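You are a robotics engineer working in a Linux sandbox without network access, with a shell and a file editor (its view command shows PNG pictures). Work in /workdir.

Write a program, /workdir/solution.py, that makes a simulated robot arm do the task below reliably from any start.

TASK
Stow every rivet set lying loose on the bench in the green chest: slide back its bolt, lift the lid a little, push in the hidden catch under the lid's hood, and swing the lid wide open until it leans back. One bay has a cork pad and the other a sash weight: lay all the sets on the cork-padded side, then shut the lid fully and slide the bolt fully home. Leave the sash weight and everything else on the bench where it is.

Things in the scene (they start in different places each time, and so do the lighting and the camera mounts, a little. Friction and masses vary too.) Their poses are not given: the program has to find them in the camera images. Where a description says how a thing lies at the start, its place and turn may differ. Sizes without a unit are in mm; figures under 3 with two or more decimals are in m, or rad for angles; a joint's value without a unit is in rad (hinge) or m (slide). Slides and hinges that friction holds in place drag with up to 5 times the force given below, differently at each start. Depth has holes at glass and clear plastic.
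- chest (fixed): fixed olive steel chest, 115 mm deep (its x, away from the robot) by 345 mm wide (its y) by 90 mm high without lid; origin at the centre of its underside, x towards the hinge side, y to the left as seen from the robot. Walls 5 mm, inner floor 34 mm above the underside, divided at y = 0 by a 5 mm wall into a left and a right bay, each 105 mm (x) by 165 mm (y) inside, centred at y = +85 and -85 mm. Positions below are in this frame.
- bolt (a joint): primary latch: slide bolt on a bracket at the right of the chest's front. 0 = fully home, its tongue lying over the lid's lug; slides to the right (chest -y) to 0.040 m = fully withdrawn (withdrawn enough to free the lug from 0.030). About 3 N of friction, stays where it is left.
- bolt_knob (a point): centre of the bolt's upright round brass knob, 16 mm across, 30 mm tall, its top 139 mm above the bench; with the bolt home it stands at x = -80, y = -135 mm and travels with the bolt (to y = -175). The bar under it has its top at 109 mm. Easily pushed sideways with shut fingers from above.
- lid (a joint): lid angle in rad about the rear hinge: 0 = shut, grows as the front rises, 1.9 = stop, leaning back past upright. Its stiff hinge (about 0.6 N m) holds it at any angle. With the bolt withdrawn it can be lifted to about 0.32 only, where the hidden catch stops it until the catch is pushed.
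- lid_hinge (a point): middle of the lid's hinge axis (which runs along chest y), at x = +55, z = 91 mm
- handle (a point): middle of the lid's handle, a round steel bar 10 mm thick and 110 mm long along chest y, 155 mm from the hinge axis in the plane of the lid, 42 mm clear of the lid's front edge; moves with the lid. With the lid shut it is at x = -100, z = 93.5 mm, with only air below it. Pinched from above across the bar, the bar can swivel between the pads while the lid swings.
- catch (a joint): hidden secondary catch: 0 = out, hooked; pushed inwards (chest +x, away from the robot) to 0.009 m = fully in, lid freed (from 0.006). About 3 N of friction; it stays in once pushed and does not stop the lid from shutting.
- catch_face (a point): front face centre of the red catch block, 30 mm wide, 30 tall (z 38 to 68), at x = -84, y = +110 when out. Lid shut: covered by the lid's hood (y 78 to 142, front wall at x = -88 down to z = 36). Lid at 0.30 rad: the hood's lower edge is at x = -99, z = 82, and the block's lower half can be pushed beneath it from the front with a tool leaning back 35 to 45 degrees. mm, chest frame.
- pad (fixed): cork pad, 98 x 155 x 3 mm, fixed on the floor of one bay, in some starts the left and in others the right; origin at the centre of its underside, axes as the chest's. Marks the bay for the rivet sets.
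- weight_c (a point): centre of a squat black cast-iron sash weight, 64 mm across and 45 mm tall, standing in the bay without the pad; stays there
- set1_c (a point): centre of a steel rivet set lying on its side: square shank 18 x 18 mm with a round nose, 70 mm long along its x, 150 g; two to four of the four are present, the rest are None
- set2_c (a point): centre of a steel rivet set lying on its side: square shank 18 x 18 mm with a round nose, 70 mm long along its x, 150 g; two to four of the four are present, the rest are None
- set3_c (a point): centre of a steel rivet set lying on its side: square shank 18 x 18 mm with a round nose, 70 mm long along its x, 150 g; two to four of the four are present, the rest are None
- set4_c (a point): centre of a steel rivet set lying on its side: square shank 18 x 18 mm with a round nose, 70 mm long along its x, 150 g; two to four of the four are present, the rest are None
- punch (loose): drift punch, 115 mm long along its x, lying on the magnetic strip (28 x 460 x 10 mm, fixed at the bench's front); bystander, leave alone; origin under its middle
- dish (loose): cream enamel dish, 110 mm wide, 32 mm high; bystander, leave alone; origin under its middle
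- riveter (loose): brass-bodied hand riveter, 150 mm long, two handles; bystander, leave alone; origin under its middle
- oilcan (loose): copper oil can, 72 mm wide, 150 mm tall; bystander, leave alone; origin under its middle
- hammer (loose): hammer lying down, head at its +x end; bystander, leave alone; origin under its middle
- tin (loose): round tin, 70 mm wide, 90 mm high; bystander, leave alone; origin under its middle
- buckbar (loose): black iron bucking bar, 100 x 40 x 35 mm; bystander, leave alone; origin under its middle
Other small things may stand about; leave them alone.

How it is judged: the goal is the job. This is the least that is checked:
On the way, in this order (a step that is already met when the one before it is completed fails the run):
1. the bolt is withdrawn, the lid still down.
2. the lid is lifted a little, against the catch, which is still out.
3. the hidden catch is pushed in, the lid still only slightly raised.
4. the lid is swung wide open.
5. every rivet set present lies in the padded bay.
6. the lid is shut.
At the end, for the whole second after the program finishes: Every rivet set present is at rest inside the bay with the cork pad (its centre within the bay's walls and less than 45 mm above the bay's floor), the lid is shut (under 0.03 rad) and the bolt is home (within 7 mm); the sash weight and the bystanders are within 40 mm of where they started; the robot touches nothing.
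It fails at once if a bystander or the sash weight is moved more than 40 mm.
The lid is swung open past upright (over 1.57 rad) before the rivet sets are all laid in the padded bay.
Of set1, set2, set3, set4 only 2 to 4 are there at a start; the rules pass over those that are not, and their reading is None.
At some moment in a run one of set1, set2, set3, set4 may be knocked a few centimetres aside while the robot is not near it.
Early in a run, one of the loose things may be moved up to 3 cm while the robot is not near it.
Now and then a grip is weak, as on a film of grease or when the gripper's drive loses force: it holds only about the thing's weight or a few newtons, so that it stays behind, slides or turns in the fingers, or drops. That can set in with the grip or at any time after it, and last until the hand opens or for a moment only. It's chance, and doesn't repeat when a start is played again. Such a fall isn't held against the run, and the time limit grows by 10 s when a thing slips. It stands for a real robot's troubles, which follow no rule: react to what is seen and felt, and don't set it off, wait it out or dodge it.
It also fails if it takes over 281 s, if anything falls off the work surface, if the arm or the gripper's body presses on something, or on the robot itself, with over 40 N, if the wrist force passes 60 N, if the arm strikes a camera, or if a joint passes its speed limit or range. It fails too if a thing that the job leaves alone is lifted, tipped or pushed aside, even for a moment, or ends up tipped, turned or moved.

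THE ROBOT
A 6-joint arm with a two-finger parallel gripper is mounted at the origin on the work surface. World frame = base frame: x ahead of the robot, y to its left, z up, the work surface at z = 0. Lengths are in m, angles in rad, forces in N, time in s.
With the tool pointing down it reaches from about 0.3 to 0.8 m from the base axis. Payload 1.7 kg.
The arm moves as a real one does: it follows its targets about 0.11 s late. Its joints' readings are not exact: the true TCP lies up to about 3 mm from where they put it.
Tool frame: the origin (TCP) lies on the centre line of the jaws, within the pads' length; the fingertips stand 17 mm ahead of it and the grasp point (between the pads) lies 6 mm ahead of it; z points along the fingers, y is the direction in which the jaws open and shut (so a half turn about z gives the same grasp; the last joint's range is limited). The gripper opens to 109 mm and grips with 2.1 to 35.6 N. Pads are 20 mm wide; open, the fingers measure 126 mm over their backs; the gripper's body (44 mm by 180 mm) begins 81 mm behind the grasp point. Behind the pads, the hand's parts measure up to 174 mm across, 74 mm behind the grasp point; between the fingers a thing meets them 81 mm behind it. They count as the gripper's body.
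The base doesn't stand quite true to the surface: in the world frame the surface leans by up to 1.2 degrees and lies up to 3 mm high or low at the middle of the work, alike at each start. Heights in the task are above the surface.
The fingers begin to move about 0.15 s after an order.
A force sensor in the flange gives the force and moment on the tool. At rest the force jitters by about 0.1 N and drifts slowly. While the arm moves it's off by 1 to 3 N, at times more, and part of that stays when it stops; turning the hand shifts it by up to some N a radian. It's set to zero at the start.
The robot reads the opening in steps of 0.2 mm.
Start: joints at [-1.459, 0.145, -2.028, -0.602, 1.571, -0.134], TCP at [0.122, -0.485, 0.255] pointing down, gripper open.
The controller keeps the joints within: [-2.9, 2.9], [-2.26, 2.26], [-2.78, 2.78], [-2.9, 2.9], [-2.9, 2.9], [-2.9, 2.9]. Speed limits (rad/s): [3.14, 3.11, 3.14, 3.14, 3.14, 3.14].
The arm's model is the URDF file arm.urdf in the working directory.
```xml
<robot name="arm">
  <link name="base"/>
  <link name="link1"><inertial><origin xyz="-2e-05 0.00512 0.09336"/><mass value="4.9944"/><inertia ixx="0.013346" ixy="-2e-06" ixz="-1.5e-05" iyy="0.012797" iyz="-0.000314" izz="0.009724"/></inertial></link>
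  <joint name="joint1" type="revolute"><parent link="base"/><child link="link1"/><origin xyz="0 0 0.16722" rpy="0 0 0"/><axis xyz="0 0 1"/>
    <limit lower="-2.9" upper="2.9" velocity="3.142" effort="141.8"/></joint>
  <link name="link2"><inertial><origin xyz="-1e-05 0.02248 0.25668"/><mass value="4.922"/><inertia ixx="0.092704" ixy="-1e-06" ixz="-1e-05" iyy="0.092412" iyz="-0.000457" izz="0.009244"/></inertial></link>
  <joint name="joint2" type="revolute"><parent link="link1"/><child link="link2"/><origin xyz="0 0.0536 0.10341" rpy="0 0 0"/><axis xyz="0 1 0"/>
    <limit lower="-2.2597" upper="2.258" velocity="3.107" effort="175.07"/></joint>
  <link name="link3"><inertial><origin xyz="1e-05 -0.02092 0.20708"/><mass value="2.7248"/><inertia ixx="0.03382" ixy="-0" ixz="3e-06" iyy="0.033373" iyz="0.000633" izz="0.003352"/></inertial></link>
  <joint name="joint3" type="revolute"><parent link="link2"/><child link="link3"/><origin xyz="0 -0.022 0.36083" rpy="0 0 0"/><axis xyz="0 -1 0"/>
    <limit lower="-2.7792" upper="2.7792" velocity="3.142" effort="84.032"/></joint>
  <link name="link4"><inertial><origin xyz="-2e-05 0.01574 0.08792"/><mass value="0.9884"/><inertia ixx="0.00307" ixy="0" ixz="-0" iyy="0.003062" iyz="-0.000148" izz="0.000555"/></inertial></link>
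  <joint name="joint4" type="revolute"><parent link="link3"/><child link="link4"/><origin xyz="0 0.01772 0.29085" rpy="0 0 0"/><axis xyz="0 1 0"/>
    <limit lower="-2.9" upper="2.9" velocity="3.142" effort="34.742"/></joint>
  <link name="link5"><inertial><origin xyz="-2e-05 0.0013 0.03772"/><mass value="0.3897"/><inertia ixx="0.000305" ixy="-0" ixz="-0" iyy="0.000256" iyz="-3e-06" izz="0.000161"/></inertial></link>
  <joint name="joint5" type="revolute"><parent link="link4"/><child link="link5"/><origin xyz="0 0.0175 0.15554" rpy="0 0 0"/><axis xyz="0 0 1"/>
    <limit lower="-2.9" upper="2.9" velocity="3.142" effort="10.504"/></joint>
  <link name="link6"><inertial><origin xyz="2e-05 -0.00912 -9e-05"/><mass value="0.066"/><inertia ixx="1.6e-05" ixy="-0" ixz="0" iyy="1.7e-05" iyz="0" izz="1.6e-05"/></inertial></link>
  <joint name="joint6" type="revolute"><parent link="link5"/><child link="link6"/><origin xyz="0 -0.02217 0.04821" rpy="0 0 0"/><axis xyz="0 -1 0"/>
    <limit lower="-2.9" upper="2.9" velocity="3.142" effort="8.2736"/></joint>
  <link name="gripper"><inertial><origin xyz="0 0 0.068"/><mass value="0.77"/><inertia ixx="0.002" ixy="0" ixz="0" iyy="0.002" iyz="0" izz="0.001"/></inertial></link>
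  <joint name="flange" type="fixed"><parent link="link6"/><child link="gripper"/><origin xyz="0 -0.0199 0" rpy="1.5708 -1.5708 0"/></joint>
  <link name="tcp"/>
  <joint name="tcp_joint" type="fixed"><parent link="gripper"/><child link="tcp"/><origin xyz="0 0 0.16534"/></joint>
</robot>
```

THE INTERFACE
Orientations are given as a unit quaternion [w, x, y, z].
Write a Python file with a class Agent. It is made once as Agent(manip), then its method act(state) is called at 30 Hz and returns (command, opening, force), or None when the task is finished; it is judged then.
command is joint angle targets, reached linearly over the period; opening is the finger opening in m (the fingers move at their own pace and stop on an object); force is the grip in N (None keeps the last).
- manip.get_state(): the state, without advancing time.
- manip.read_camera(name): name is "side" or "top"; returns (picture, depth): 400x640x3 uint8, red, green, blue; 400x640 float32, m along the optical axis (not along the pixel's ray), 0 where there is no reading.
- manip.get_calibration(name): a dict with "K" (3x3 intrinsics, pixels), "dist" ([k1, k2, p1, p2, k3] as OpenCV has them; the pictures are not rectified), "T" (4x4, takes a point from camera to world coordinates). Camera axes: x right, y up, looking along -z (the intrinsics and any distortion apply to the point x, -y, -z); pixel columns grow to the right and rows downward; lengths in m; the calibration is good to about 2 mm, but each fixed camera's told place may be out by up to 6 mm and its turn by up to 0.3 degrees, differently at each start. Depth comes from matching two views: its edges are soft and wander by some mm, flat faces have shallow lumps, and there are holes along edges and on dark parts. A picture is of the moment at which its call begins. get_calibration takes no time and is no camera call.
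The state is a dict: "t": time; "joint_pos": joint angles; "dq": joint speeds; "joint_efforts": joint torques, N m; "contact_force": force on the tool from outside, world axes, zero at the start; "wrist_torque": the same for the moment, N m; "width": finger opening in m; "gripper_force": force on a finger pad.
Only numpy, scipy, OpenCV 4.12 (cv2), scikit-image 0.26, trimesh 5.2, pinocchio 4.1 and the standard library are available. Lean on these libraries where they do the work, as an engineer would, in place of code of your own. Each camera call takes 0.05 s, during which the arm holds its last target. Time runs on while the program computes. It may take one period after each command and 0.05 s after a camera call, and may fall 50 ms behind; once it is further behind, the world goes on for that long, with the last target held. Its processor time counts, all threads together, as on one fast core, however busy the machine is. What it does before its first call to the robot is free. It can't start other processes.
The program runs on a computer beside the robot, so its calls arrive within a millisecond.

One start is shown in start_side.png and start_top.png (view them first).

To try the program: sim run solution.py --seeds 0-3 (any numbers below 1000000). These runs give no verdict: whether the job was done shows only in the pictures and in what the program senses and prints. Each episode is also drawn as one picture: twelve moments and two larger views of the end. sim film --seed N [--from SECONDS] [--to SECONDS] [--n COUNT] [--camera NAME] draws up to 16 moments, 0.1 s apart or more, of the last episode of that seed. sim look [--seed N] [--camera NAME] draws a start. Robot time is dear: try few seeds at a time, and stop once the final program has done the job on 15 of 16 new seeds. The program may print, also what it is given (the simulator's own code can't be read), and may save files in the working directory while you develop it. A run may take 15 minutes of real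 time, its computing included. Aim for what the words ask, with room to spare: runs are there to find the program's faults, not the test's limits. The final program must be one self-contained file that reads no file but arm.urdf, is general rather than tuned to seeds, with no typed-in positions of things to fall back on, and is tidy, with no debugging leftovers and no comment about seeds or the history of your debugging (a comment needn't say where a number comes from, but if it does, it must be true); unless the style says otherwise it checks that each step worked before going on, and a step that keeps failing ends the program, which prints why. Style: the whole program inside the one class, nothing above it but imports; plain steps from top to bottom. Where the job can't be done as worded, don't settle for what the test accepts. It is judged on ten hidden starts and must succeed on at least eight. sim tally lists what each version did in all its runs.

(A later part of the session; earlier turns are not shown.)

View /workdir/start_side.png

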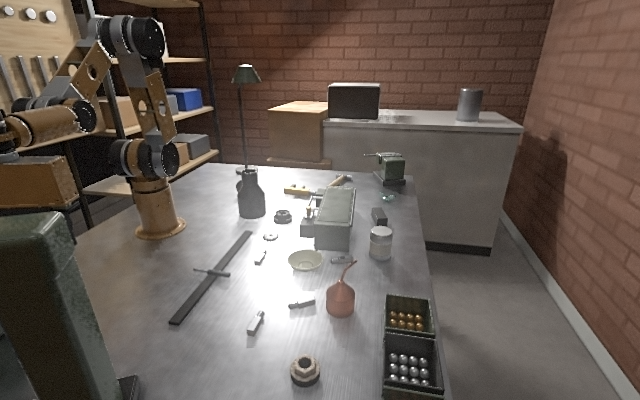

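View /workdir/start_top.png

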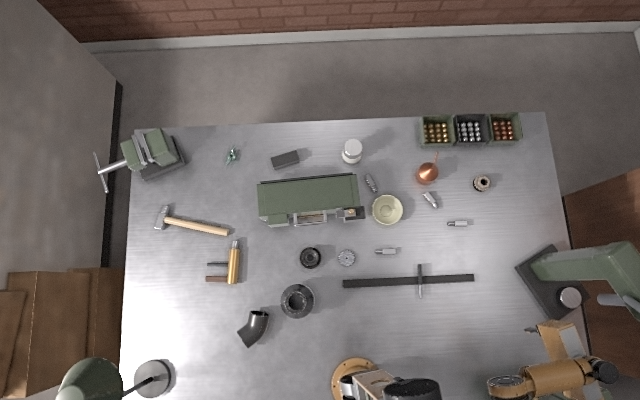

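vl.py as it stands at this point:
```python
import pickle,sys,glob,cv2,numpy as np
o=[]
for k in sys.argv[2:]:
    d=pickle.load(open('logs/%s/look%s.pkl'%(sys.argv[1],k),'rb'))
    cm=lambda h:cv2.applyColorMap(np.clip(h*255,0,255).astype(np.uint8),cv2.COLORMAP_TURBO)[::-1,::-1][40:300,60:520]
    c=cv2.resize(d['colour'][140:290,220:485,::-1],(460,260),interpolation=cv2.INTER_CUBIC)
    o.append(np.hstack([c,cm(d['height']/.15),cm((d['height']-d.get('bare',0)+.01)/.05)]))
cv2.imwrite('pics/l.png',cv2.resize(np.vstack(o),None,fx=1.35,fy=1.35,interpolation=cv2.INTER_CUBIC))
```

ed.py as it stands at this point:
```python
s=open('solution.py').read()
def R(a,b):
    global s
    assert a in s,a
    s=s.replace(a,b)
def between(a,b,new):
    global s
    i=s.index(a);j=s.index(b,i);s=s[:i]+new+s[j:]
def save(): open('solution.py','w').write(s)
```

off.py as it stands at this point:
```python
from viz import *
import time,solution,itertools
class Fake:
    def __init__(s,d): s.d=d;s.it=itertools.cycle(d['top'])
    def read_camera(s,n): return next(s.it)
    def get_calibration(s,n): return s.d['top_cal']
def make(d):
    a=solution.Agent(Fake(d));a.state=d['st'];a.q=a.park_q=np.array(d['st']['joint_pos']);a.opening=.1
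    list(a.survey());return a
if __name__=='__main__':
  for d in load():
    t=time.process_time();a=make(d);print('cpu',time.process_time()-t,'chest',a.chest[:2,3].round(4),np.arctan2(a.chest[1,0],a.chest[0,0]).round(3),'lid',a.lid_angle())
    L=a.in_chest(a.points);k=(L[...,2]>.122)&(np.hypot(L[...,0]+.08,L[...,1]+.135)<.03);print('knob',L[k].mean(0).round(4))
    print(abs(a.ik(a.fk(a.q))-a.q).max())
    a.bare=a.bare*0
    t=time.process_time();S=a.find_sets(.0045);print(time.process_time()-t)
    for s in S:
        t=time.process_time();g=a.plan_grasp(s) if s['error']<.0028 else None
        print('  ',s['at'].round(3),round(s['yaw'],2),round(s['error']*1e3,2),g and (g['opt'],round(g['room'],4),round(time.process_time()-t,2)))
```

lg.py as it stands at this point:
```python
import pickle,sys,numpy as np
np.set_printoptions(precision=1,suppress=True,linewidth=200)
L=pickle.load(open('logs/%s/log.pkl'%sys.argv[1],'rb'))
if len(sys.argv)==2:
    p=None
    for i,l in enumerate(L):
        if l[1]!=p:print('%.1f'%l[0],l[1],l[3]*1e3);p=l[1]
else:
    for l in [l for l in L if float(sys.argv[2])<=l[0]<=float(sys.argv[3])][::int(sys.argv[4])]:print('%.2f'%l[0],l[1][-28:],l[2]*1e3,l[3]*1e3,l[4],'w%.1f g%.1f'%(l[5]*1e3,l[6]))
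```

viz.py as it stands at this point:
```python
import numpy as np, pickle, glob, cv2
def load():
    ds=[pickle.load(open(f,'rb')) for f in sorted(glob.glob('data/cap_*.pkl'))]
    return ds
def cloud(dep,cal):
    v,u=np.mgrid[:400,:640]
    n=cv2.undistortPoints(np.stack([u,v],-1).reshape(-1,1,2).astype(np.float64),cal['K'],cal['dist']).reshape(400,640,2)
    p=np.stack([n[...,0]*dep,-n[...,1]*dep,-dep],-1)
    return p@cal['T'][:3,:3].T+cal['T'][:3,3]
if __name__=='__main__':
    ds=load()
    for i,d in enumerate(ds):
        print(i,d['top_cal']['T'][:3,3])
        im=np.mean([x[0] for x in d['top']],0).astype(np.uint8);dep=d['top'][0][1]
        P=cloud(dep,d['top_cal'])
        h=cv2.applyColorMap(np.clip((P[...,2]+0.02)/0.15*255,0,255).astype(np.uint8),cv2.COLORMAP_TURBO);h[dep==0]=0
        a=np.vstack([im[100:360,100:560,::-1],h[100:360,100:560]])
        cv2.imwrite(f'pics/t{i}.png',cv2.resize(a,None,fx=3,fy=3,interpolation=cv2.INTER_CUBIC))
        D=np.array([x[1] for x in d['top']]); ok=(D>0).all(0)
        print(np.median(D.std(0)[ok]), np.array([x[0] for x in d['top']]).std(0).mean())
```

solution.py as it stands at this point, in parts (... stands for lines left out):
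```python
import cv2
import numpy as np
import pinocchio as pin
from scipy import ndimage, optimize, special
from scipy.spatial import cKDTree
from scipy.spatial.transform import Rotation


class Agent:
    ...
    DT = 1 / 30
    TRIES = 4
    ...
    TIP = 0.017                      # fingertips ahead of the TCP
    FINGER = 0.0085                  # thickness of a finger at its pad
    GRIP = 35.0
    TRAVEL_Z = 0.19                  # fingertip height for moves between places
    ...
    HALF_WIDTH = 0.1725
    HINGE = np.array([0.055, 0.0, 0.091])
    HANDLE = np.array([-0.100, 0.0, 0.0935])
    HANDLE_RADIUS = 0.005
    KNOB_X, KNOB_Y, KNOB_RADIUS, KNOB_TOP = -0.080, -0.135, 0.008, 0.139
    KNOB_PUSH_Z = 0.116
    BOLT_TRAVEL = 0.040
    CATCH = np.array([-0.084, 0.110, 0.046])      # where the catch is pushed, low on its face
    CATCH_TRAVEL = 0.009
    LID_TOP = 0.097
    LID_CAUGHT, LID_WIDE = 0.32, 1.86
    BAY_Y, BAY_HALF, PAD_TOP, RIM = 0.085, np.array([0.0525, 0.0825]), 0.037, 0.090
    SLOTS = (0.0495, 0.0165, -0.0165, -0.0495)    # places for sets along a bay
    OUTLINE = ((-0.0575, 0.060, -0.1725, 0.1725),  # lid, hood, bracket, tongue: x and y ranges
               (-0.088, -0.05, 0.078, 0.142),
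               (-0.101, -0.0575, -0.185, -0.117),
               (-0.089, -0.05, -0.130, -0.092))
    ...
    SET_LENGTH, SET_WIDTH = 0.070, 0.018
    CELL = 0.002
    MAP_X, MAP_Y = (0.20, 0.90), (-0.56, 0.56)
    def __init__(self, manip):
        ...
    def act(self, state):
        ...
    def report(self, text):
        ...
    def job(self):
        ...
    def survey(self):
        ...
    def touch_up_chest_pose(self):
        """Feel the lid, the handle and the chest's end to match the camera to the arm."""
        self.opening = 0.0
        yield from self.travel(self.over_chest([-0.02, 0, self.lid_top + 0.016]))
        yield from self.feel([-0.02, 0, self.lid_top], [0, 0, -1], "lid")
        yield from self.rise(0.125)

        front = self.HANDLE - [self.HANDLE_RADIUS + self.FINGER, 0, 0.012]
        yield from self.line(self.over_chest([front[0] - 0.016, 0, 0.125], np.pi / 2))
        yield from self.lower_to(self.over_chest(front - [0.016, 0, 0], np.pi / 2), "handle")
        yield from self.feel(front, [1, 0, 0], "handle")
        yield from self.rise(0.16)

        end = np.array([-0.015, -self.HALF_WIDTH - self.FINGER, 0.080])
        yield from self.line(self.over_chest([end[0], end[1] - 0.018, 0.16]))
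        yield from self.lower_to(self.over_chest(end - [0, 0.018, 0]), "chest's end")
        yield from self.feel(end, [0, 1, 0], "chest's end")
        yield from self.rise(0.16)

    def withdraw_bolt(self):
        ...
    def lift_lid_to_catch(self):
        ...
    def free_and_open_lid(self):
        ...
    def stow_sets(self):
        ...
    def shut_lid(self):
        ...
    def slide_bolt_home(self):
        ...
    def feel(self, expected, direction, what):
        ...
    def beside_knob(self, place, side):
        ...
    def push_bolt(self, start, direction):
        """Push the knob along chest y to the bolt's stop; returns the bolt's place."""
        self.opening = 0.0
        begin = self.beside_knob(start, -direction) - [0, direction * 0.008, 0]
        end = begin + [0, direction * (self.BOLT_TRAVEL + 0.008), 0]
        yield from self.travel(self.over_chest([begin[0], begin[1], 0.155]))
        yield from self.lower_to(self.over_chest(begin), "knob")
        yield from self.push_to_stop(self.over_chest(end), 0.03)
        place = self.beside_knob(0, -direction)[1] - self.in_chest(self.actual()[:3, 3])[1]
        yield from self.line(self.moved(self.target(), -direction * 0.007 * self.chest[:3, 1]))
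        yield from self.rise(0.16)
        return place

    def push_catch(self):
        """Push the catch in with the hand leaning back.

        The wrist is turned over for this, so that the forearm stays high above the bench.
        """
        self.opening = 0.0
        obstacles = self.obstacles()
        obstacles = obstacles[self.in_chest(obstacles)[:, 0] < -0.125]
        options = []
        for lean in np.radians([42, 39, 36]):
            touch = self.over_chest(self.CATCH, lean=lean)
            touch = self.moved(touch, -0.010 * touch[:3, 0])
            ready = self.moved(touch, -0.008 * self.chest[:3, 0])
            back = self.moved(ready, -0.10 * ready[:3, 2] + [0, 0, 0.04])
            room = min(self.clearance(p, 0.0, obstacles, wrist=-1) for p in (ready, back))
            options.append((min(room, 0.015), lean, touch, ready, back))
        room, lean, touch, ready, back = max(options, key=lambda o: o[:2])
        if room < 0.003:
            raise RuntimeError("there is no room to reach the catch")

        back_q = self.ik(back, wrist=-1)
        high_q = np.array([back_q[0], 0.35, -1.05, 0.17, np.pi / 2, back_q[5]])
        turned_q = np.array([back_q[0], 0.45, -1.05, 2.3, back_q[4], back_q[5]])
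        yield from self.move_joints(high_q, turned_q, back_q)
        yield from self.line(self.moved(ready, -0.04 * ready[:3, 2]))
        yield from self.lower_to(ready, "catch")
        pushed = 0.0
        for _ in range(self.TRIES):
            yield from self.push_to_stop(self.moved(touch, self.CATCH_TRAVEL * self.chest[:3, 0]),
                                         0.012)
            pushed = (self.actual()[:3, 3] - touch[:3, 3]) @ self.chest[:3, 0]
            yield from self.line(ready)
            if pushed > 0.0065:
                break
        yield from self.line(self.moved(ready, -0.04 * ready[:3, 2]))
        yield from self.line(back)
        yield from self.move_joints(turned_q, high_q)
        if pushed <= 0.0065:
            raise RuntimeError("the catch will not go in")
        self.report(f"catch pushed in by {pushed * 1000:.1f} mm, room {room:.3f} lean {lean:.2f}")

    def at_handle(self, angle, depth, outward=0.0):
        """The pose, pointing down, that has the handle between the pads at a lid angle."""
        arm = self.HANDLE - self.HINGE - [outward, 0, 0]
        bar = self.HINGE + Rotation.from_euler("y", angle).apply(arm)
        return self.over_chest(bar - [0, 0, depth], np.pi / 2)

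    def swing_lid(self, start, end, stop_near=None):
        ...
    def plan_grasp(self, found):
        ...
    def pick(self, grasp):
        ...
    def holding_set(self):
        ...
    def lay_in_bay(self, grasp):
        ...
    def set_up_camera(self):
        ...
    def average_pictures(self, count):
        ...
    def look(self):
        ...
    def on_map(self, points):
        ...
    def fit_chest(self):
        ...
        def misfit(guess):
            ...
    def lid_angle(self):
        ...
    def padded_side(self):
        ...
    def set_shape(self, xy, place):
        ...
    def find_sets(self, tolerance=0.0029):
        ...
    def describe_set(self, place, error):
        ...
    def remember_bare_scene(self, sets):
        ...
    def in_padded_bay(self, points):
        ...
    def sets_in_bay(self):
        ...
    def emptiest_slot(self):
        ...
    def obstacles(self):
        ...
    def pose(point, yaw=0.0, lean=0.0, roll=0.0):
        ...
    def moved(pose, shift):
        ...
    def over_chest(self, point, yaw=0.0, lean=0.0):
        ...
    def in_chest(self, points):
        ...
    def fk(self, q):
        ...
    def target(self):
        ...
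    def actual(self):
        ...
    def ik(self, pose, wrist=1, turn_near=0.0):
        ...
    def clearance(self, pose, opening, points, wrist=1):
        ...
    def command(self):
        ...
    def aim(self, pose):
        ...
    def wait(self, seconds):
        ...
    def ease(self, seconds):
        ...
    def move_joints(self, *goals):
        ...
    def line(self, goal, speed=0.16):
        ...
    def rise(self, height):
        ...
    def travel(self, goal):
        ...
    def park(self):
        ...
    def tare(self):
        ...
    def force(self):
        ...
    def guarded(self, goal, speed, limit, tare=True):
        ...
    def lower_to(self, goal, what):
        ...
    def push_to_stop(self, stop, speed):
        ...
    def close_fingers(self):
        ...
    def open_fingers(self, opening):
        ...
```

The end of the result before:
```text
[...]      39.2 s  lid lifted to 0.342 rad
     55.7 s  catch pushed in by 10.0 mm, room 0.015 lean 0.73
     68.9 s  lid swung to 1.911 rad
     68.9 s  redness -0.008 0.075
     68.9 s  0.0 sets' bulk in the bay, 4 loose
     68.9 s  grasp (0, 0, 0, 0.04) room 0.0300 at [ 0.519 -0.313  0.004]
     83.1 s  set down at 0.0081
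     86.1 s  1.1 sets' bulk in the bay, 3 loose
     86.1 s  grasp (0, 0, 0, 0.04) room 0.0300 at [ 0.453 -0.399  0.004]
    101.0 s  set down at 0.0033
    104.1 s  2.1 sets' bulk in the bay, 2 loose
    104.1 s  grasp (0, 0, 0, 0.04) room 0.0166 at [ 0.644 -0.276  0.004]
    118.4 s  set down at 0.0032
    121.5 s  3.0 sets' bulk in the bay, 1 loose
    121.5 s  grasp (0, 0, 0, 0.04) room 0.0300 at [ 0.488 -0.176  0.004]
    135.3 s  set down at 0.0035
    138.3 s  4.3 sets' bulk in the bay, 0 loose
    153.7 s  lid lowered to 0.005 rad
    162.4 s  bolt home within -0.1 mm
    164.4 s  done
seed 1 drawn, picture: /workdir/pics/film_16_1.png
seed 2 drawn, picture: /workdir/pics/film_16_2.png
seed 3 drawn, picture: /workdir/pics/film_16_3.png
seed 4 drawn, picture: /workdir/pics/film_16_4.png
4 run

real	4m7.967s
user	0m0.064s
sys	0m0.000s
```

```bash
cd /workdir; python3 lg.py 317510 | tail -5; python3 -c "
import pickle,numpy as np
for l in pickle.load(open('logs/317510/log.pkl','rb'))[-6:]:print(l[7].round(3))"; python3 lg.py 346137 107.5 111.2 3;echo; python3 lg.py 346137 118 121 3;  python3 vl.py 346137 2 4 5 6
```

View /workdir/pics/l.png

View /workdir/pics/film_16_2.png

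```text
46.8 free_and_open_lid/push_catch/lower_to/guarded [-118.7  109.7   59.7]
48.6 free_and_open_lid/push_catch/push_to_stop/guarded/tare/wait [-99.5 109.8  38.7]
48.8 free_and_open_lid/push_catch/push_to_stop/guarded/tare [-99.6 109.8  38.8]
48.9 free_and_open_lid/push_catch/push_to_stop/guarded [-99.6 109.8  38.8]
49.5  [-94.2 110.   39.4]
[ 0.619  1.422 -0.152  2.532 -1.115  0.581]
[ 0.619  1.426 -0.142  2.537 -1.115  0.581]
[ 0.618  1.431 -0.131  2.543 -1.116  0.58 ]
[ 0.618  1.436 -0.119  2.55  -1.116  0.58 ]
[ 0.617  1.442 -0.106  2.557 -1.116  0.579]
[ 0.617  1.442 -0.106  2.557 -1.116  0.579]
107.51 stow_sets/pick/line [-164.3 -301.4  176.3] [-160.3 -303.7  188.4] [1.8 0.8 2.3] w39.9 g0.0
107.61 stow_sets/pick/line [-169.2 -299.2  162. ] [-162.2 -302.7  181.1] [1.7 0.6 3.8] w39.9 g0.0
107.71 stow_sets/pick/line [-175.6 -296.4  143.3] [-166.6 -300.3  168.3] [1.9 0.2 2.7] w39.9 g0.0
107.81 stow_sets/pick/line [-183.  -293.2  121.7] [-172.2 -297.3  151.1] [0.2 0.  1.4] w39.9 g0.0
107.91 stow_sets/pick/line [-190.7 -289.8   99.4] [-179.  -293.7  130.5] [ 1.8 -1.8  0.5] w39.9 g0.0
108.01 stow_sets/pick/line [-197.9 -286.7   78.6] [-186.7 -290.2  108.2] [ 1.3 -1.9  1.7] w39.9 g0.0
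108.11 stow_sets/pick/line [-203.9 -284.1   61.2] [-194.4 -286.8   86.4] [2.1 0.6 2.5] w39.9 g0.0
108.21 stow_sets/pick/line [-208.2 -282.2   48.6] [-201.3 -283.8   67.2] [2.5 0.2 1.1] w39.9 g0.0
108.31 stow_sets/pick/line [-210.7 -281.1   41.3] [-206.6 -281.4   52.4] [0.8 1.4 1.6] w39.9 g0.0
108.41 stow_sets/pick/line [-211.6 -280.7   38.7] [-210.1 -279.9   42.9] [1.9 1.3 1.3] w39.9 g0.0
108.51 _sets/pick/guarded/tare/wait [-211.7 -280.7   38.5] [-211.4 -279.6   38.9] [ 1.4 -0.4  0.5] w39.9 g0.0
108.61 _sets/pick/guarded/tare/wait [-211.7 -280.7   38.5] [-211.2 -280.1   38.6] [ 1.8 -0.1  1.6] w39.9 g0.0
108.71 _sets/pick/guarded/tare/wait [-211.7 -280.7   38.5] [-211.2 -280.5   38.6] [2.9 0.  1.4] w39.9 g0.0
108.81 stow_sets/pick/guarded/tare [-211.7 -280.7   38.5] [-211.4 -280.6   38.6] [2.1 0.2 1.7] w39.9 g0.0
108.91 stow_sets/pick/guarded [-212.  -280.6   37.6] [-211.5 -280.7   38.5] [ 0.1  0.2 -0.3] w39.9 g0.0
109.01 stow_sets/pick/guarded [-212.5 -280.4   36.2] [-211.4 -280.8   38.6] [ 0.3  0.1 -0.2] w39.9 g0.0
109.11 stow_sets/pick/guarded [-212.9 -280.2   34.8] [-211.7 -280.7   37.6] [ 0.2  0.3 -0.5] w39.9 g0.0
109.21 stow_sets/pick/guarded [-213.4 -279.9   33.4] [-212.6 -280.3   35.7] [-0.8  0.4 -0.1] w39.9 g0.0
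109.31 stow_sets/pick/guarded [-213.9 -279.7   32. ] [-213.2 -280.    34. ] [-0.  -0.3 -0.6] w39.9 g0.0
109.41 stow_sets/pick/guarded [-214.4 -279.5   30.6] [-213.7 -279.8   32.5] [-0.5  0.1 -0.3] w39.9 g0.0
109.51 stow_sets/pick/guarded [-214.9 -279.3   29.2] [-214.2 -279.6   31. ] [-0.2  0.6 -0.5] w39.9 g0.0
109.61 stow_sets/pick/guarded [-215.4 -279.1   27.8] [-214.7 -279.4   29.6] [-0.1  0.7 -0.4] w39.9 g0.0
109.71 stow_sets/pick/guarded [-215.8 -278.9   26.4] [-215.2 -279.2   28.2] [-0.6  0.4 -0.6] w39.9 g0.0
109.81 stow_sets/pick/guarded [-216.3 -278.7   25. ] [-215.7 -279.    26.8] [0.  0.2 0.1] w39.9 g0.0
109.91 stow_sets/pick/guarded [-216.8 -278.5   23.6] [-216.2 -278.8   25.4] [-1.3  0.2  0.5] w39.9 g0.0
110.01 stow_sets/pick/guarded [-217.3 -278.3   22.2] [-216.7 -278.5   24. ] [-0.6 -0.1 -0.1] w39.9 g0.0
110.11 stow_sets/pick/guarded [-217.8 -278.1   20.7] [-217.1 -278.3   22.6] [-0.8 -0.3  0.3] w39.9 g0.0
110.21 stow_sets/pick/guarded [-218.3 -277.8   19.3] [-217.6 -278.1   21.2] [-0.4  0.3  0.6] w39.9 g0.0
110.31 stow_sets/pick/guarded [-218.7 -277.6   17.9] [-218.1 -277.9   19.8] [-0.7 -0.   0.3] w39.9 g0.0
110.41 stow_sets/pick/guarded [-219.2 -277.4   16.5] [-218.6 -277.7   18.4] [-0.3 -0.3 -0.5] w39.9 g0.0
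110.51 stow_sets/pick/guarded [-219.7 -277.2   15.1] [-219.1 -277.5   17. ] [-0.4 -0.3  0.2] w39.9 g0.0
110.61 stow_sets/pick/guarded [-220.2 -277.    13.7] [-219.5 -277.3   15.6] [-0.6 -0.7  0.6] w39.9 g0.0
110.71 stow_sets/pick/guarded [-220.7 -276.8   12.3] [-220.  -277.1   14.2] [-1.2 -0.5  0.4] w39.9 g0.0
110.81 stow_sets/pick/guarded [-220.7 -276.8   12.3] [-220.5 -276.8   12.8] [-1.  -0.7 -0.3] w39.9 g0.0
110.91 stow_sets/pick/guarded [-220.7 -276.8   12.3] [-220.9 -276.7   12.1] [-0.5 -0.7  0.1] w39.9 g0.0
111.01 sets/pick/close_fingers/wait [-220.7 -276.8   12.3] [-220.8 -276.7   12.2] [-0.5 -0.5  0.1] w39.9 g0.0
111.11 sets/pick/close_fingers/wait [-220.7 -276.8   12.3] [-220.8 -276.7   12.2] [-0.5 -0.5  0.1] w39.4 g0.0

118.00 stow_sets/pick/line [-216.1 -276.4   44.3] [-212.5 -273.    59.2] [-1.8 -0.6 -0.4] w39.9 g0.0
118.10 stow_sets/pick/line [-217.8 -276.7   38.7] [-216.9 -273.6   45.9] [ 0.6 -1.  -0.8] w39.9 g0.0
118.20 stow_sets/pick/line [-218.2 -276.8   37.2] [-219.4 -274.    38.2] [-1.6  1.1  0.2] w39.9 g0.0
118.30 _sets/pick/guarded/tare/wait [-218.2 -276.8   37.2] [-219.5 -274.8   36. ] [-1.1 -0.  -0. ] w39.9 g0.0
118.40 _sets/pick/guarded/tare/wait [-218.2 -276.8   37.2] [-218.6 -275.8   36.6] [-0.9  0.6  0.8] w39.9 g0.0
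118.50 _sets/pick/guarded/tare/wait [-218.2 -276.8   37.2] [-218.4 -276.2   36.8] [-0.6  0.6  0.3] w39.9 g0.0
118.60 stow_sets/pick/guarded/tare [-218.2 -276.8   37.2] [-218.4 -276.5   36.9] [-0.7  0.4  0.4] w39.9 g0.0
118.70 stow_sets/pick/guarded [-218.7 -276.9   35.7] [-218.3 -276.7   37. ] [-0.1  0.2 -0.3] w39.9 g0.0
118.80 stow_sets/pick/guarded [-219.1 -277.    34.3] [-217.8 -277.1   37.3] [-0.   0.3  0.1] w39.9 g0.0
118.90 stow_sets/pick/guarded [-219.5 -277.1   32.9] [-218.3 -277.3   35.9] [ 0.1  0.7 -0.5] w39.9 g0.0
119.00 stow_sets/pick/guarded [-220.  -277.2   31.4] [-219.1 -277.2   33.8] [-0.1  0.6 -0.4] w39.9 g0.0
119.10 stow_sets/pick/guarded [-220.4 -277.3   30. ] [-219.8 -277.2   32.1] [ 0.5  0.3 -1.3] w39.9 g0.0
119.20 stow_sets/pick/guarded [-220.8 -277.4   28.6] [-220.2 -277.3   30.5] [ 0.  -0.1 -1. ] w39.9 g0.0
119.30 stow_sets/pick/guarded [-221.3 -277.5   27.1] [-220.7 -277.3   29.1] [-0.5  0.3 -0.9] w39.9 g0.0
119.40 stow_sets/pick/guarded [-221.7 -277.6   25.7] [-221.1 -277.5   27.6] [ 0.1 -0.3 -1.3] w39.9 g0.0
119.50 stow_sets/pick/guarded [-222.1 -277.7   24.3] [-221.5 -277.5   26.2] [-0.5 -0.1 -1.1] w39.9 g0.0
119.60 stow_sets/pick/guarded [-222.6 -277.8   22.8] [-222.  -277.7   24.7] [-0.2 -0.5 -1. ] w39.9 g0.0
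119.70 stow_sets/pick/guarded [-223.  -277.8   21.4] [-222.4 -277.7   23.3] [-0.6 -0.5 -0.9] w39.9 g0.0
119.80 stow_sets/pick/guarded [-223.4 -277.9   20. ] [-222.8 -277.8   21.9] [-0.3 -0.8 -1.3] w39.9 g0.0
119.90 stow_sets/pick/guarded [-223.9 -278.    18.5] [-223.3 -277.9   20.4] [ 0.1 -0.6 -0.9] w39.9 g0.0
120.00 stow_sets/pick/guarded [-224.3 -278.1   17.1] [-223.7 -278.    19. ] [-0.4 -0.  -0.2] w39.9 g0.0
120.10 stow_sets/pick/guarded [-224.7 -278.2   15.7] [-224.2 -278.1   17.6] [-0.2 -0.  -1.2] w39.9 g0.0
120.20 stow_sets/pick/guarded [-225.2 -278.3   14.2] [-224.6 -278.2   16.1] [-1.1  0.3 -1.4] w39.9 g0.0
120.30 stow_sets/pick/guarded [-225.6 -278.4   12.8] [-225.  -278.3   14.7] [-0.6 -0.4 -0.6] w39.9 g0.0
120.40 stow_sets/pick/guarded [-226.  -278.5   11.4] [-225.5 -278.4   13.3] [-0.7 -0.2 -1.4] w39.9 g0.0
120.50 stow_sets/pick/guarded [-226.3 -278.6   10.4] [-225.9 -278.5   11.8] [-0.5  0.4 -1. ] w39.9 g0.0
120.60 stow_sets/pick/guarded [-226.3 -278.6   10.4] [-226.4 -278.5   10.5] [-0.8  0.1 -0.5] w39.9 g0.0
120.70 sets/pick/close_fingers/wait [-226.3 -278.6   10.4] [-226.5 -278.5   10.2] [-0.2  1.1 -0.4] w39.9 g0.0
120.80 sets/pick/close_fingers/wait [-226.3 -278.6   10.4] [-226.5 -278.5   10.2] [-0.1  1.  -0.2] w39.9 g0.0
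120.90 sets/pick/close_fingers/wait [-226.3 -278.6   10.4] [-226.5 -278.5   10.2] [-0.1  1.2 -0.2] w36.6 g0.0
121.00 sets/pick/close_fingers/wait [-226.3 -278.6   10.4] [-226.5 -278.5   10.2] [-0.   1.3 -0.3] w23.0 g0.0
```

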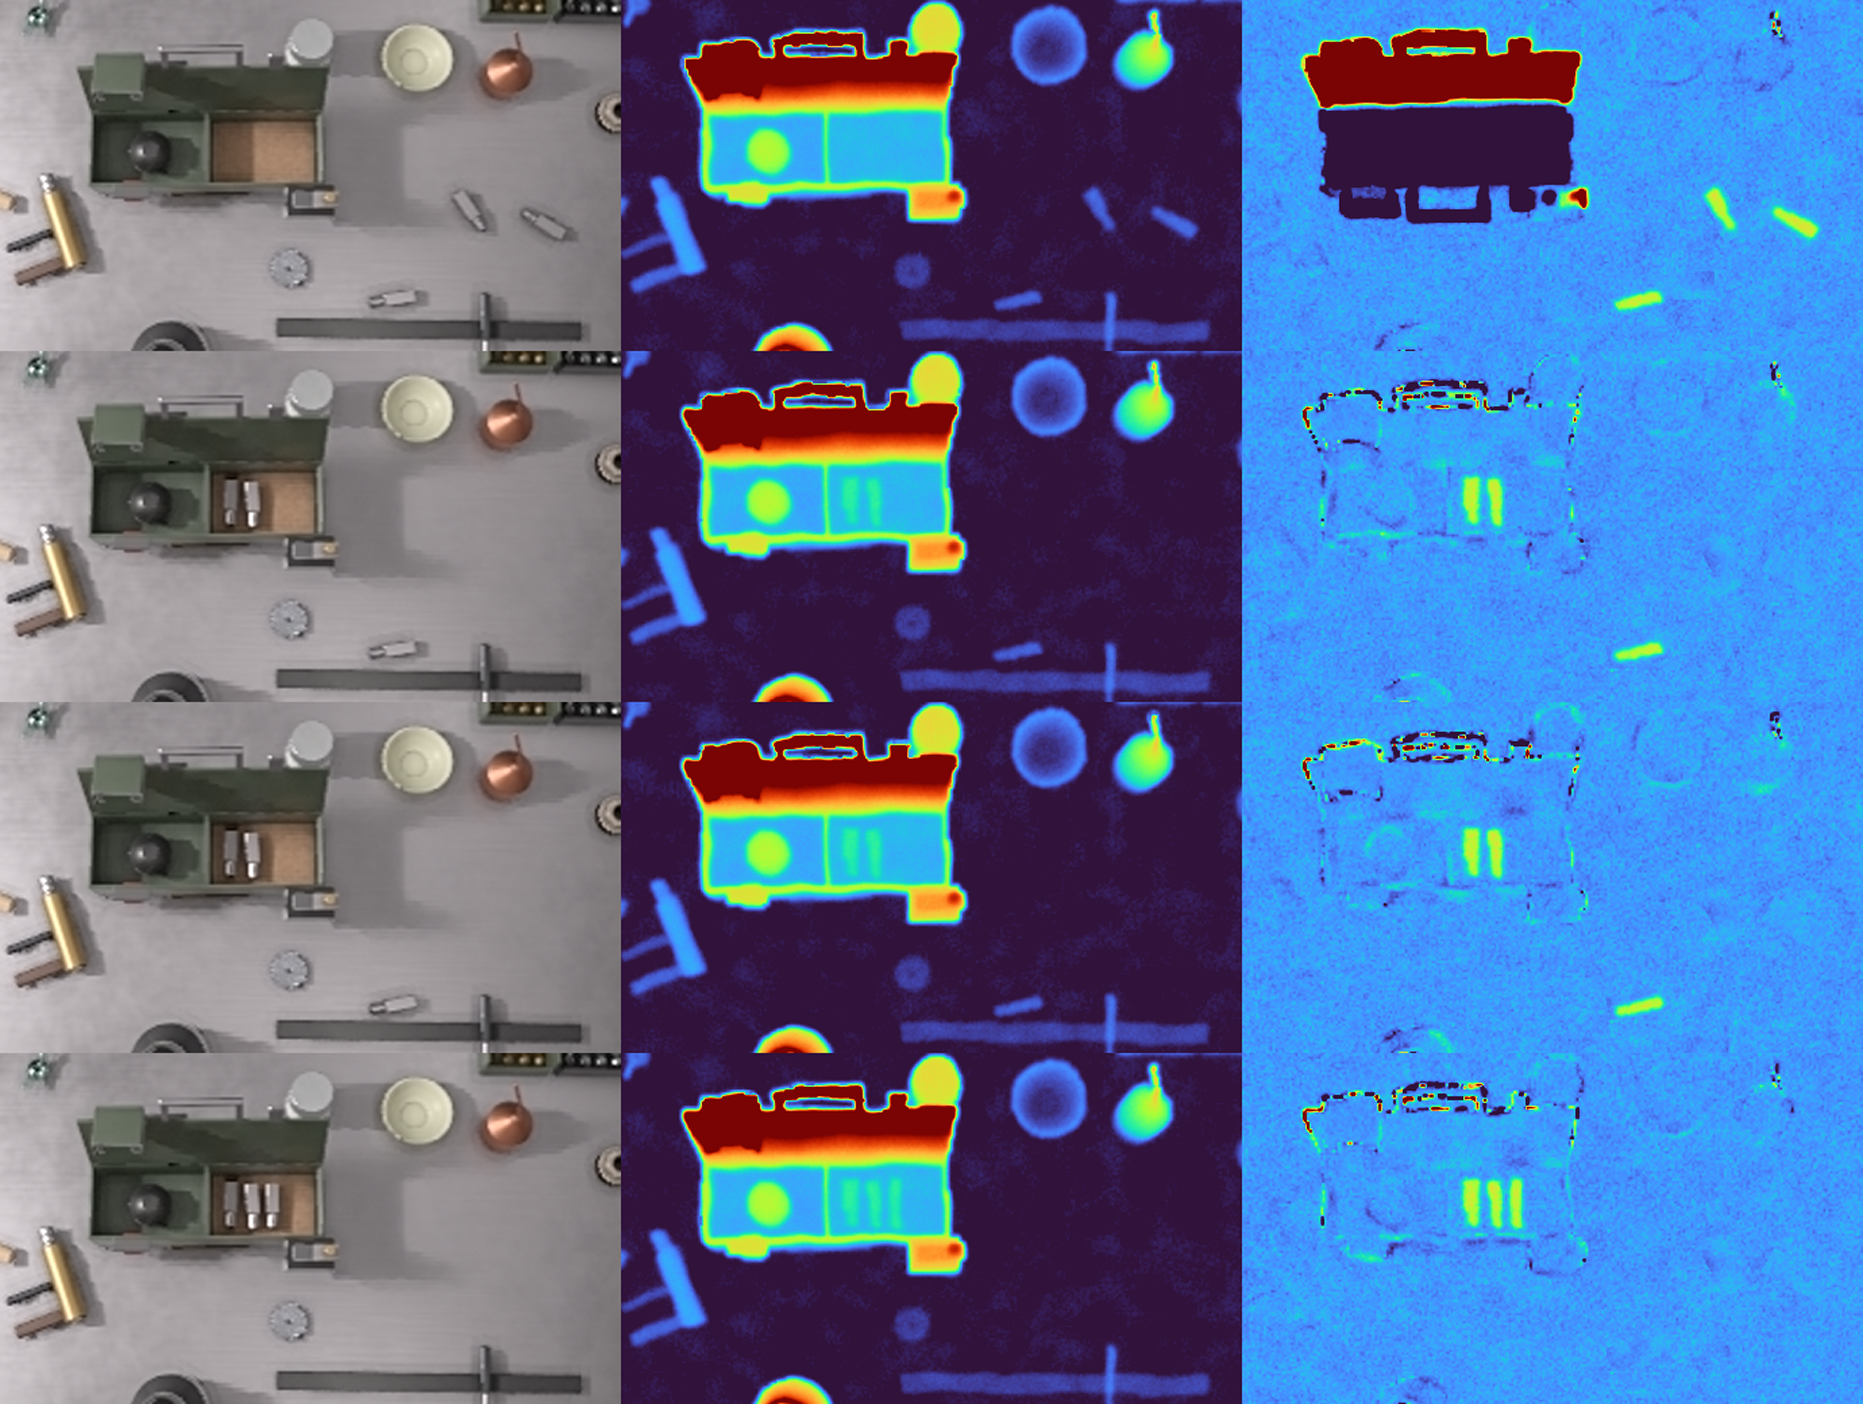

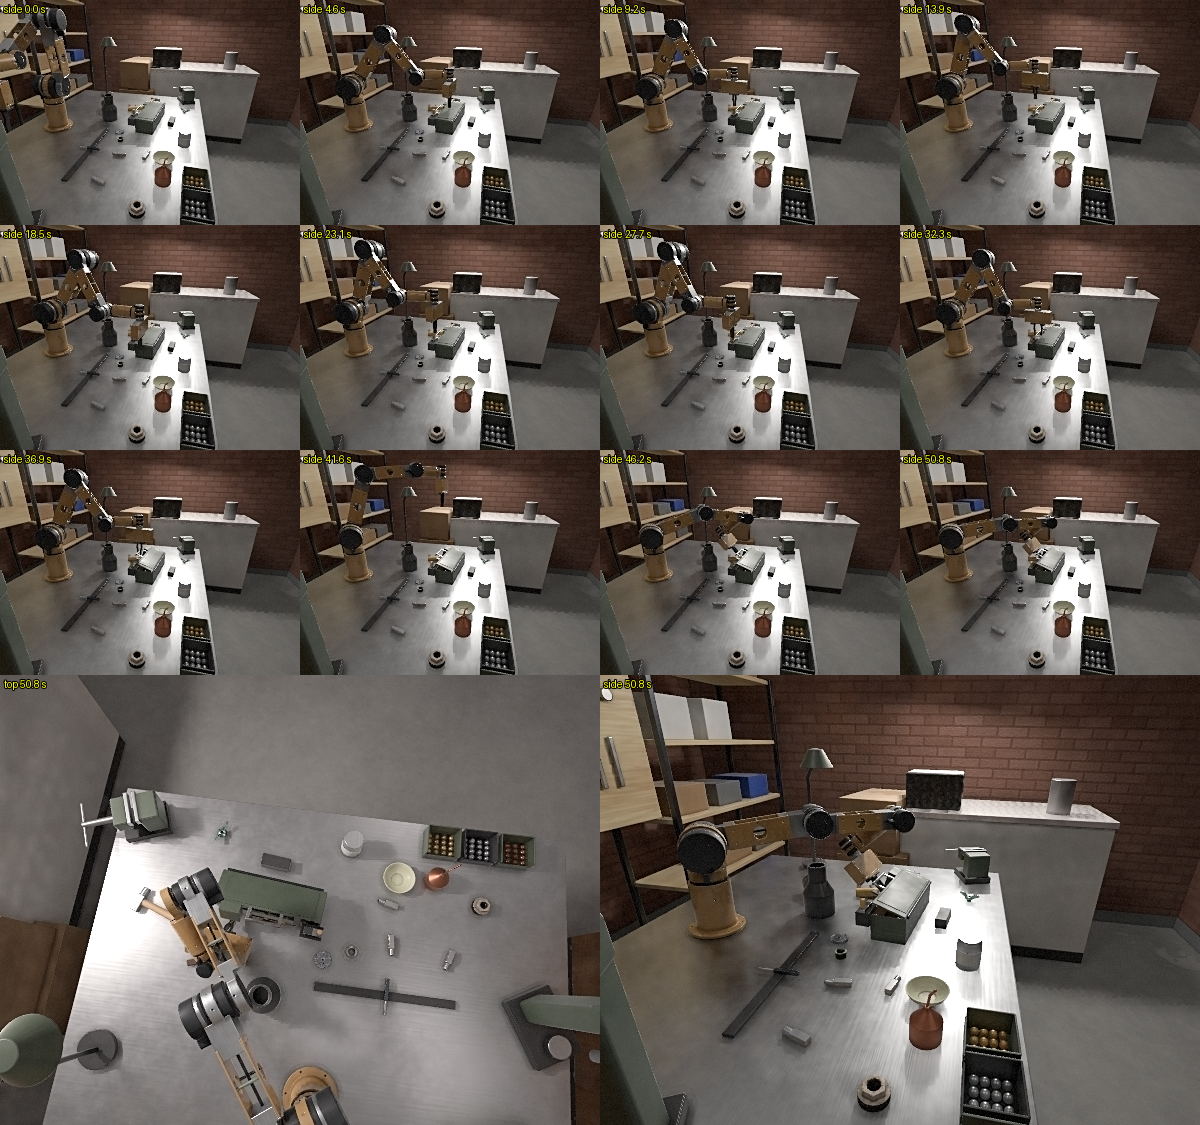

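```bash
cd /workdir; cat > gw.py <<'E'
import pickle,sys,numpy as np
L=pickle.load(open('logs/%s/log.pkl'%sys.argv[1],'rb'));p=None
for l in L:
    if 'stow' in l[1] or 'swing' in l[1]:
        k=(round(l[5]*1e3),round(l[6]/3))
        if k!=p and (l[6]>0 or p and p[1]>0): print('%.2f'%l[0],l[1][-40:],(l[3]*1e3).round(),'w%.1f g%.1f'%(l[5]*1e3,l[6]),l[4].round(1))
        p=k
E
python3 gw.py 336190 | awk '$1>70 && $1<102'
python3 - <<'E'
from ed import *
between("        self.opening = 0.0\n        obstacles = self.obstacles()","        back_q = self.ik(back","""        self.opening = 0.0
        touch, ready, back = self.plan_catch()
""")
R('''    def at_handle(''','''    def plan_catch(self):
        """The least slanted way to the catch that is in easy reach and clear of other things."""
        points = self.obstacles()
        points = points[self.in_chest(points)[:, 0] < -0.125]
        best_room, best = 0.004, None
        for slant, lean in itertools.product((0, -8, 8, -16, -24, -32), (42, 45, 39, 48, 36)):
            touch = self.over_chest(self.CATCH, lean=np.radians(lean))
            touch[:3, :3] = touch[:3, :3] @ Rotation.from_euler("x", slant, True).as_matrix()
            touch = self.moved(touch, -0.010 * touch[:3, 0] - self.FINGER
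                               * abs(np.sin(np.radians(slant))) * touch[:3, 2])
            ready = self.moved(touch, -0.008 * self.chest[:3, 0])
            back = self.moved(ready, -0.10 * ready[:3, 2] + [0, 0, 0.04])
            q = self.ik(self.moved(touch, 0.018 * self.chest[:3, 0]), wrist=-1)
            if q is None or q[2] > -0.45 or q[3] > 2.45:
                continue
            room = min(self.clearance(p, 0.0, points, wrist=-1) for p in (ready, back))
            if room > best_room:
                best_room, best = room, (touch, ready, back)
                self.dbg = (slant, lean, round(room, 3), q.round(2))
            if room > 0.015:
                break
        if best is None:
            raise RuntimeError("there is no room to reach the catch")
        return best

    def at_handle(''')
R("import cv2\n","import itertools\n\nimport cv2\n")
R(", room {room:.3f} lean {lean:.2f}",", {self.dbg}")
save()
E
cat > t1.py <<'E'
from off import *
from scipy.spatial.transform import Rotation as Ro
from scipy.spatial import cKDTree
a=make(load()[2]);P=a.obstacles();L=a.in_chest(P);P=P[~((abs(L[:,0])<.125)&(abs(L[:,1])<.21))&(P[:,0]<.46)&(P[:,2]<.2)];a.obstacles=lambda:P
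for x in(.56,.58,.61,.64,.66):
  for y in(0,.06,.12,.18,.23):
    o=[]
    for yaw in(-.15,0,.15):
        a.chest=np.eye(4);a.chest[:3,:3]=Ro.from_euler('z',yaw).as_matrix();a.chest[:2,3]=x,y
        try:
            t,r,b=a.plan_catch();bq=a.ik(b,-1)
            hq=np.array([bq[0],0.35,-1.05,0.17,np.pi/2,bq[5]]);tq=np.array([bq[0],.45,-1.05,2.3,bq[4],bq[5]])
            z=min(a.fk(hq+(tq-hq)*u)[2,3] for u in np.linspace(0,1,20));pth=np.array([a.in_chest(a.fk(tq+(bq-tq)*u)[:3,3]) for u in np.linspace(0,1,20)])
            o.append('%s z%.2f x%.3f'%(a.dbg[:3],z,pth[pth[:,2]<.18][:,0].max()))
        except RuntimeError as e:o.append('FAIL')
    print(x,y,' | '.join(o).replace('np.float64',''))
E
python3 t1.py
```

```text
74.83 stow_sets/pick/close_fingers/wait [ -58. -452.    4.] w23.0 g0.0 [0.4 0.8 0.2]
74.86 stow_sets/pick/close_fingers/wait [ -58. -452.    4.] w18.0 g9.0 [0.8 0.8 0.9]
74.89 stow_sets/pick/close_fingers/wait [ -58. -452.    4.] w17.8 g34.8 [ 0.8  0.5 -0.2]
81.59 stow_sets/lay_in_bay/guarded [  0. -36.  65.] w17.8 g26.2 [-0.2  0.6  0.5]
81.62 stow_sets/lay_in_bay/guarded [  0. -36.  65.] w17.8 g12.5 [0.1 0.8 0.6]
81.66 stow_sets/lay_in_bay/guarded [  0. -36.  64.] w17.8 g10.4 [0.2 0.4 0.8]
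81.69 stow_sets/lay_in_bay/guarded [  0. -35.  64.] w17.7 g35.0 [0.2 0.3 0.8]
83.22 stow_sets/lay_in_bay/open_fingers/wait [  0. -35.  45.] w18.4 g0.0 [0.6 0.6 1.7]
92.26 stow_sets/pick/close_fingers/wait [-115. -545.    4.] w23.0 g0.1 [-0.4  0.2  0.1]
92.29 stow_sets/pick/close_fingers/wait [-115. -545.    4.] w18.0 g11.6 [-1.2  1.1  1.5]
92.33 stow_sets/pick/close_fingers/wait [-115. -545.    4.] w17.8 g34.8 [-0.2  0.   0.5]
101.16 stow_sets/lay_in_bay/open_fingers/wait [  0. -68.  40.] w18.4 g0.4 [1.3 1.4 4. ]
  0.0 s  found the chest and 3 rivet sets
0.56 0 (0, 42, (0.019)) z0.32 x-0.153 | (0, 36, (0.024)) z0.31 x-0.146 | (8, 42, (0.019)) z0.32 x-0.140
0.56 0.06 (0, 39, (0.022)) z0.32 x-0.158 | (0, 36, (0.016)) z0.32 x-0.150 | (0, 36, (0.007)) z0.31 x-0.146
0.56 0.12 (0, 39, (0.019)) z0.33 x-0.161 | (0, 36, (0.024)) z0.32 x-0.154 | (-16, 36, (0.014)) z0.33 x-0.152
0.56 0.18 (0, 45, (0.027)) z0.34 x-0.170 | (0, 39, (0.016)) z0.32 x-0.161 | (0, 36, (0.021)) z0.32 x-0.154
0.56 0.23 (8, 48, (0.03)) z0.33 x-0.173 | (0, 45, (0.03)) z0.33 x-0.170 | (0, 39, (0.021)) z0.32 x-0.161
0.58 0 (0, 42, (0.03)) z0.32 x-0.156 | (0, 42, (0.019)) z0.31 x-0.149 | (0, 36, (0.02)) z0.31 x-0.146
0.58 0.06 (0, 42, (0.028)) z0.32 x-0.161 | (0, 39, (0.021)) z0.32 x-0.155 | (0, 36, (0.023)) z0.31 x-0.148
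0.58 0.12 (0, 42, (0.024)) z0.33 x-0.165 | (0, 42, (0.019)) z0.32 x-0.160 | (0, 36, (0.022)) z0.31 x-0.152
0.58 0.18 (8, 42, (0.024)) z0.32 x-0.166 | (0, 42, (0.021)) z0.32 x-0.166 | (0, 42, (0.017)) z0.32 x-0.160
0.58 0.23 FAIL | (0, 48, (0.03)) z0.33 x-0.173 | (0, 42, (0.024)) z0.32 x-0.165
0.61 0 (0, 42, (0.03)) z0.32 x-0.161 | (0, 42, (0.03)) z0.31 x-0.154 | (0, 42, (0.024)) z0.32 x-0.149
0.61 0.06 (0, 42, (0.03)) z0.32 x-0.165 | (0, 42, (0.03)) z0.32 x-0.159 | (0, 42, (0.025)) z0.31 x-0.153
0.61 0.12 (0, 45, (0.03)) z0.33 x-0.170 | (0, 42, (0.03)) z0.32 x-0.165 | (0, 42, (0.024)) z0.31 x-0.158
0.61 0.18 (8, 48, (0.022)) z0.33 x-0.173 | (0, 45, (0.03)) z0.33 x-0.170 | (0, 42, (0.03)) z0.32 x-0.164
0.61 0.23 FAIL | (8, 45, (0.03)) z0.32 x-0.170 | (0, 42, (0.03)) z0.32 x-0.166
0.64 0 (0, 42, (0.03)) z0.32 x-0.165 | (0, 42, (0.03)) z0.31 x-0.160 | (0, 42, (0.03)) z0.31 x-0.155
0.64 0.06 (0, 42, (0.03)) z0.32 x-0.166 | (0, 42, (0.03)) z0.32 x-0.163 | (0, 42, (0.03)) z0.31 x-0.158
0.64 0.12 (8, 45, (0.03)) z0.32 x-0.170 | (0, 42, (0.03)) z0.32 x-0.166 | (0, 42, (0.03)) z0.31 x-0.163
0.64 0.18 FAIL | (8, 45, (0.03)) z0.32 x-0.170 | (0, 42, (0.03)) z0.32 x-0.166
0.64 0.23 FAIL | FAIL | (0, 48, (0.03)) z0.32 x-0.173
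0.66 0 (0, 42, (0.03)) z0.32 x-0.166 | (0, 42, (0.03)) z0.31 x-0.163 | (0, 42, (0.03)) z0.31 x-0.159
0.66 0.06 (0, 48, (0.03)) z0.32 x-0.173 | (0, 42, (0.03)) z0.32 x-0.166 | (0, 42, (0.03)) z0.31 x-0.162
0.66 0.12 (8, 48, (0.03)) z0.32 x-0.173 | (0, 45, (0.03)) z0.32 x-0.170 | (0, 42, (0.03)) z0.31 x-0.166
0.66 0.18 FAIL | (8, 48, (0.03)) z0.32 x-0.173 | (0, 45, (0.03)) z0.32 x-0.170
0.66 0.23 FAIL | FAIL | (8, 48, (0.03)) z0.31 x-0.173
```

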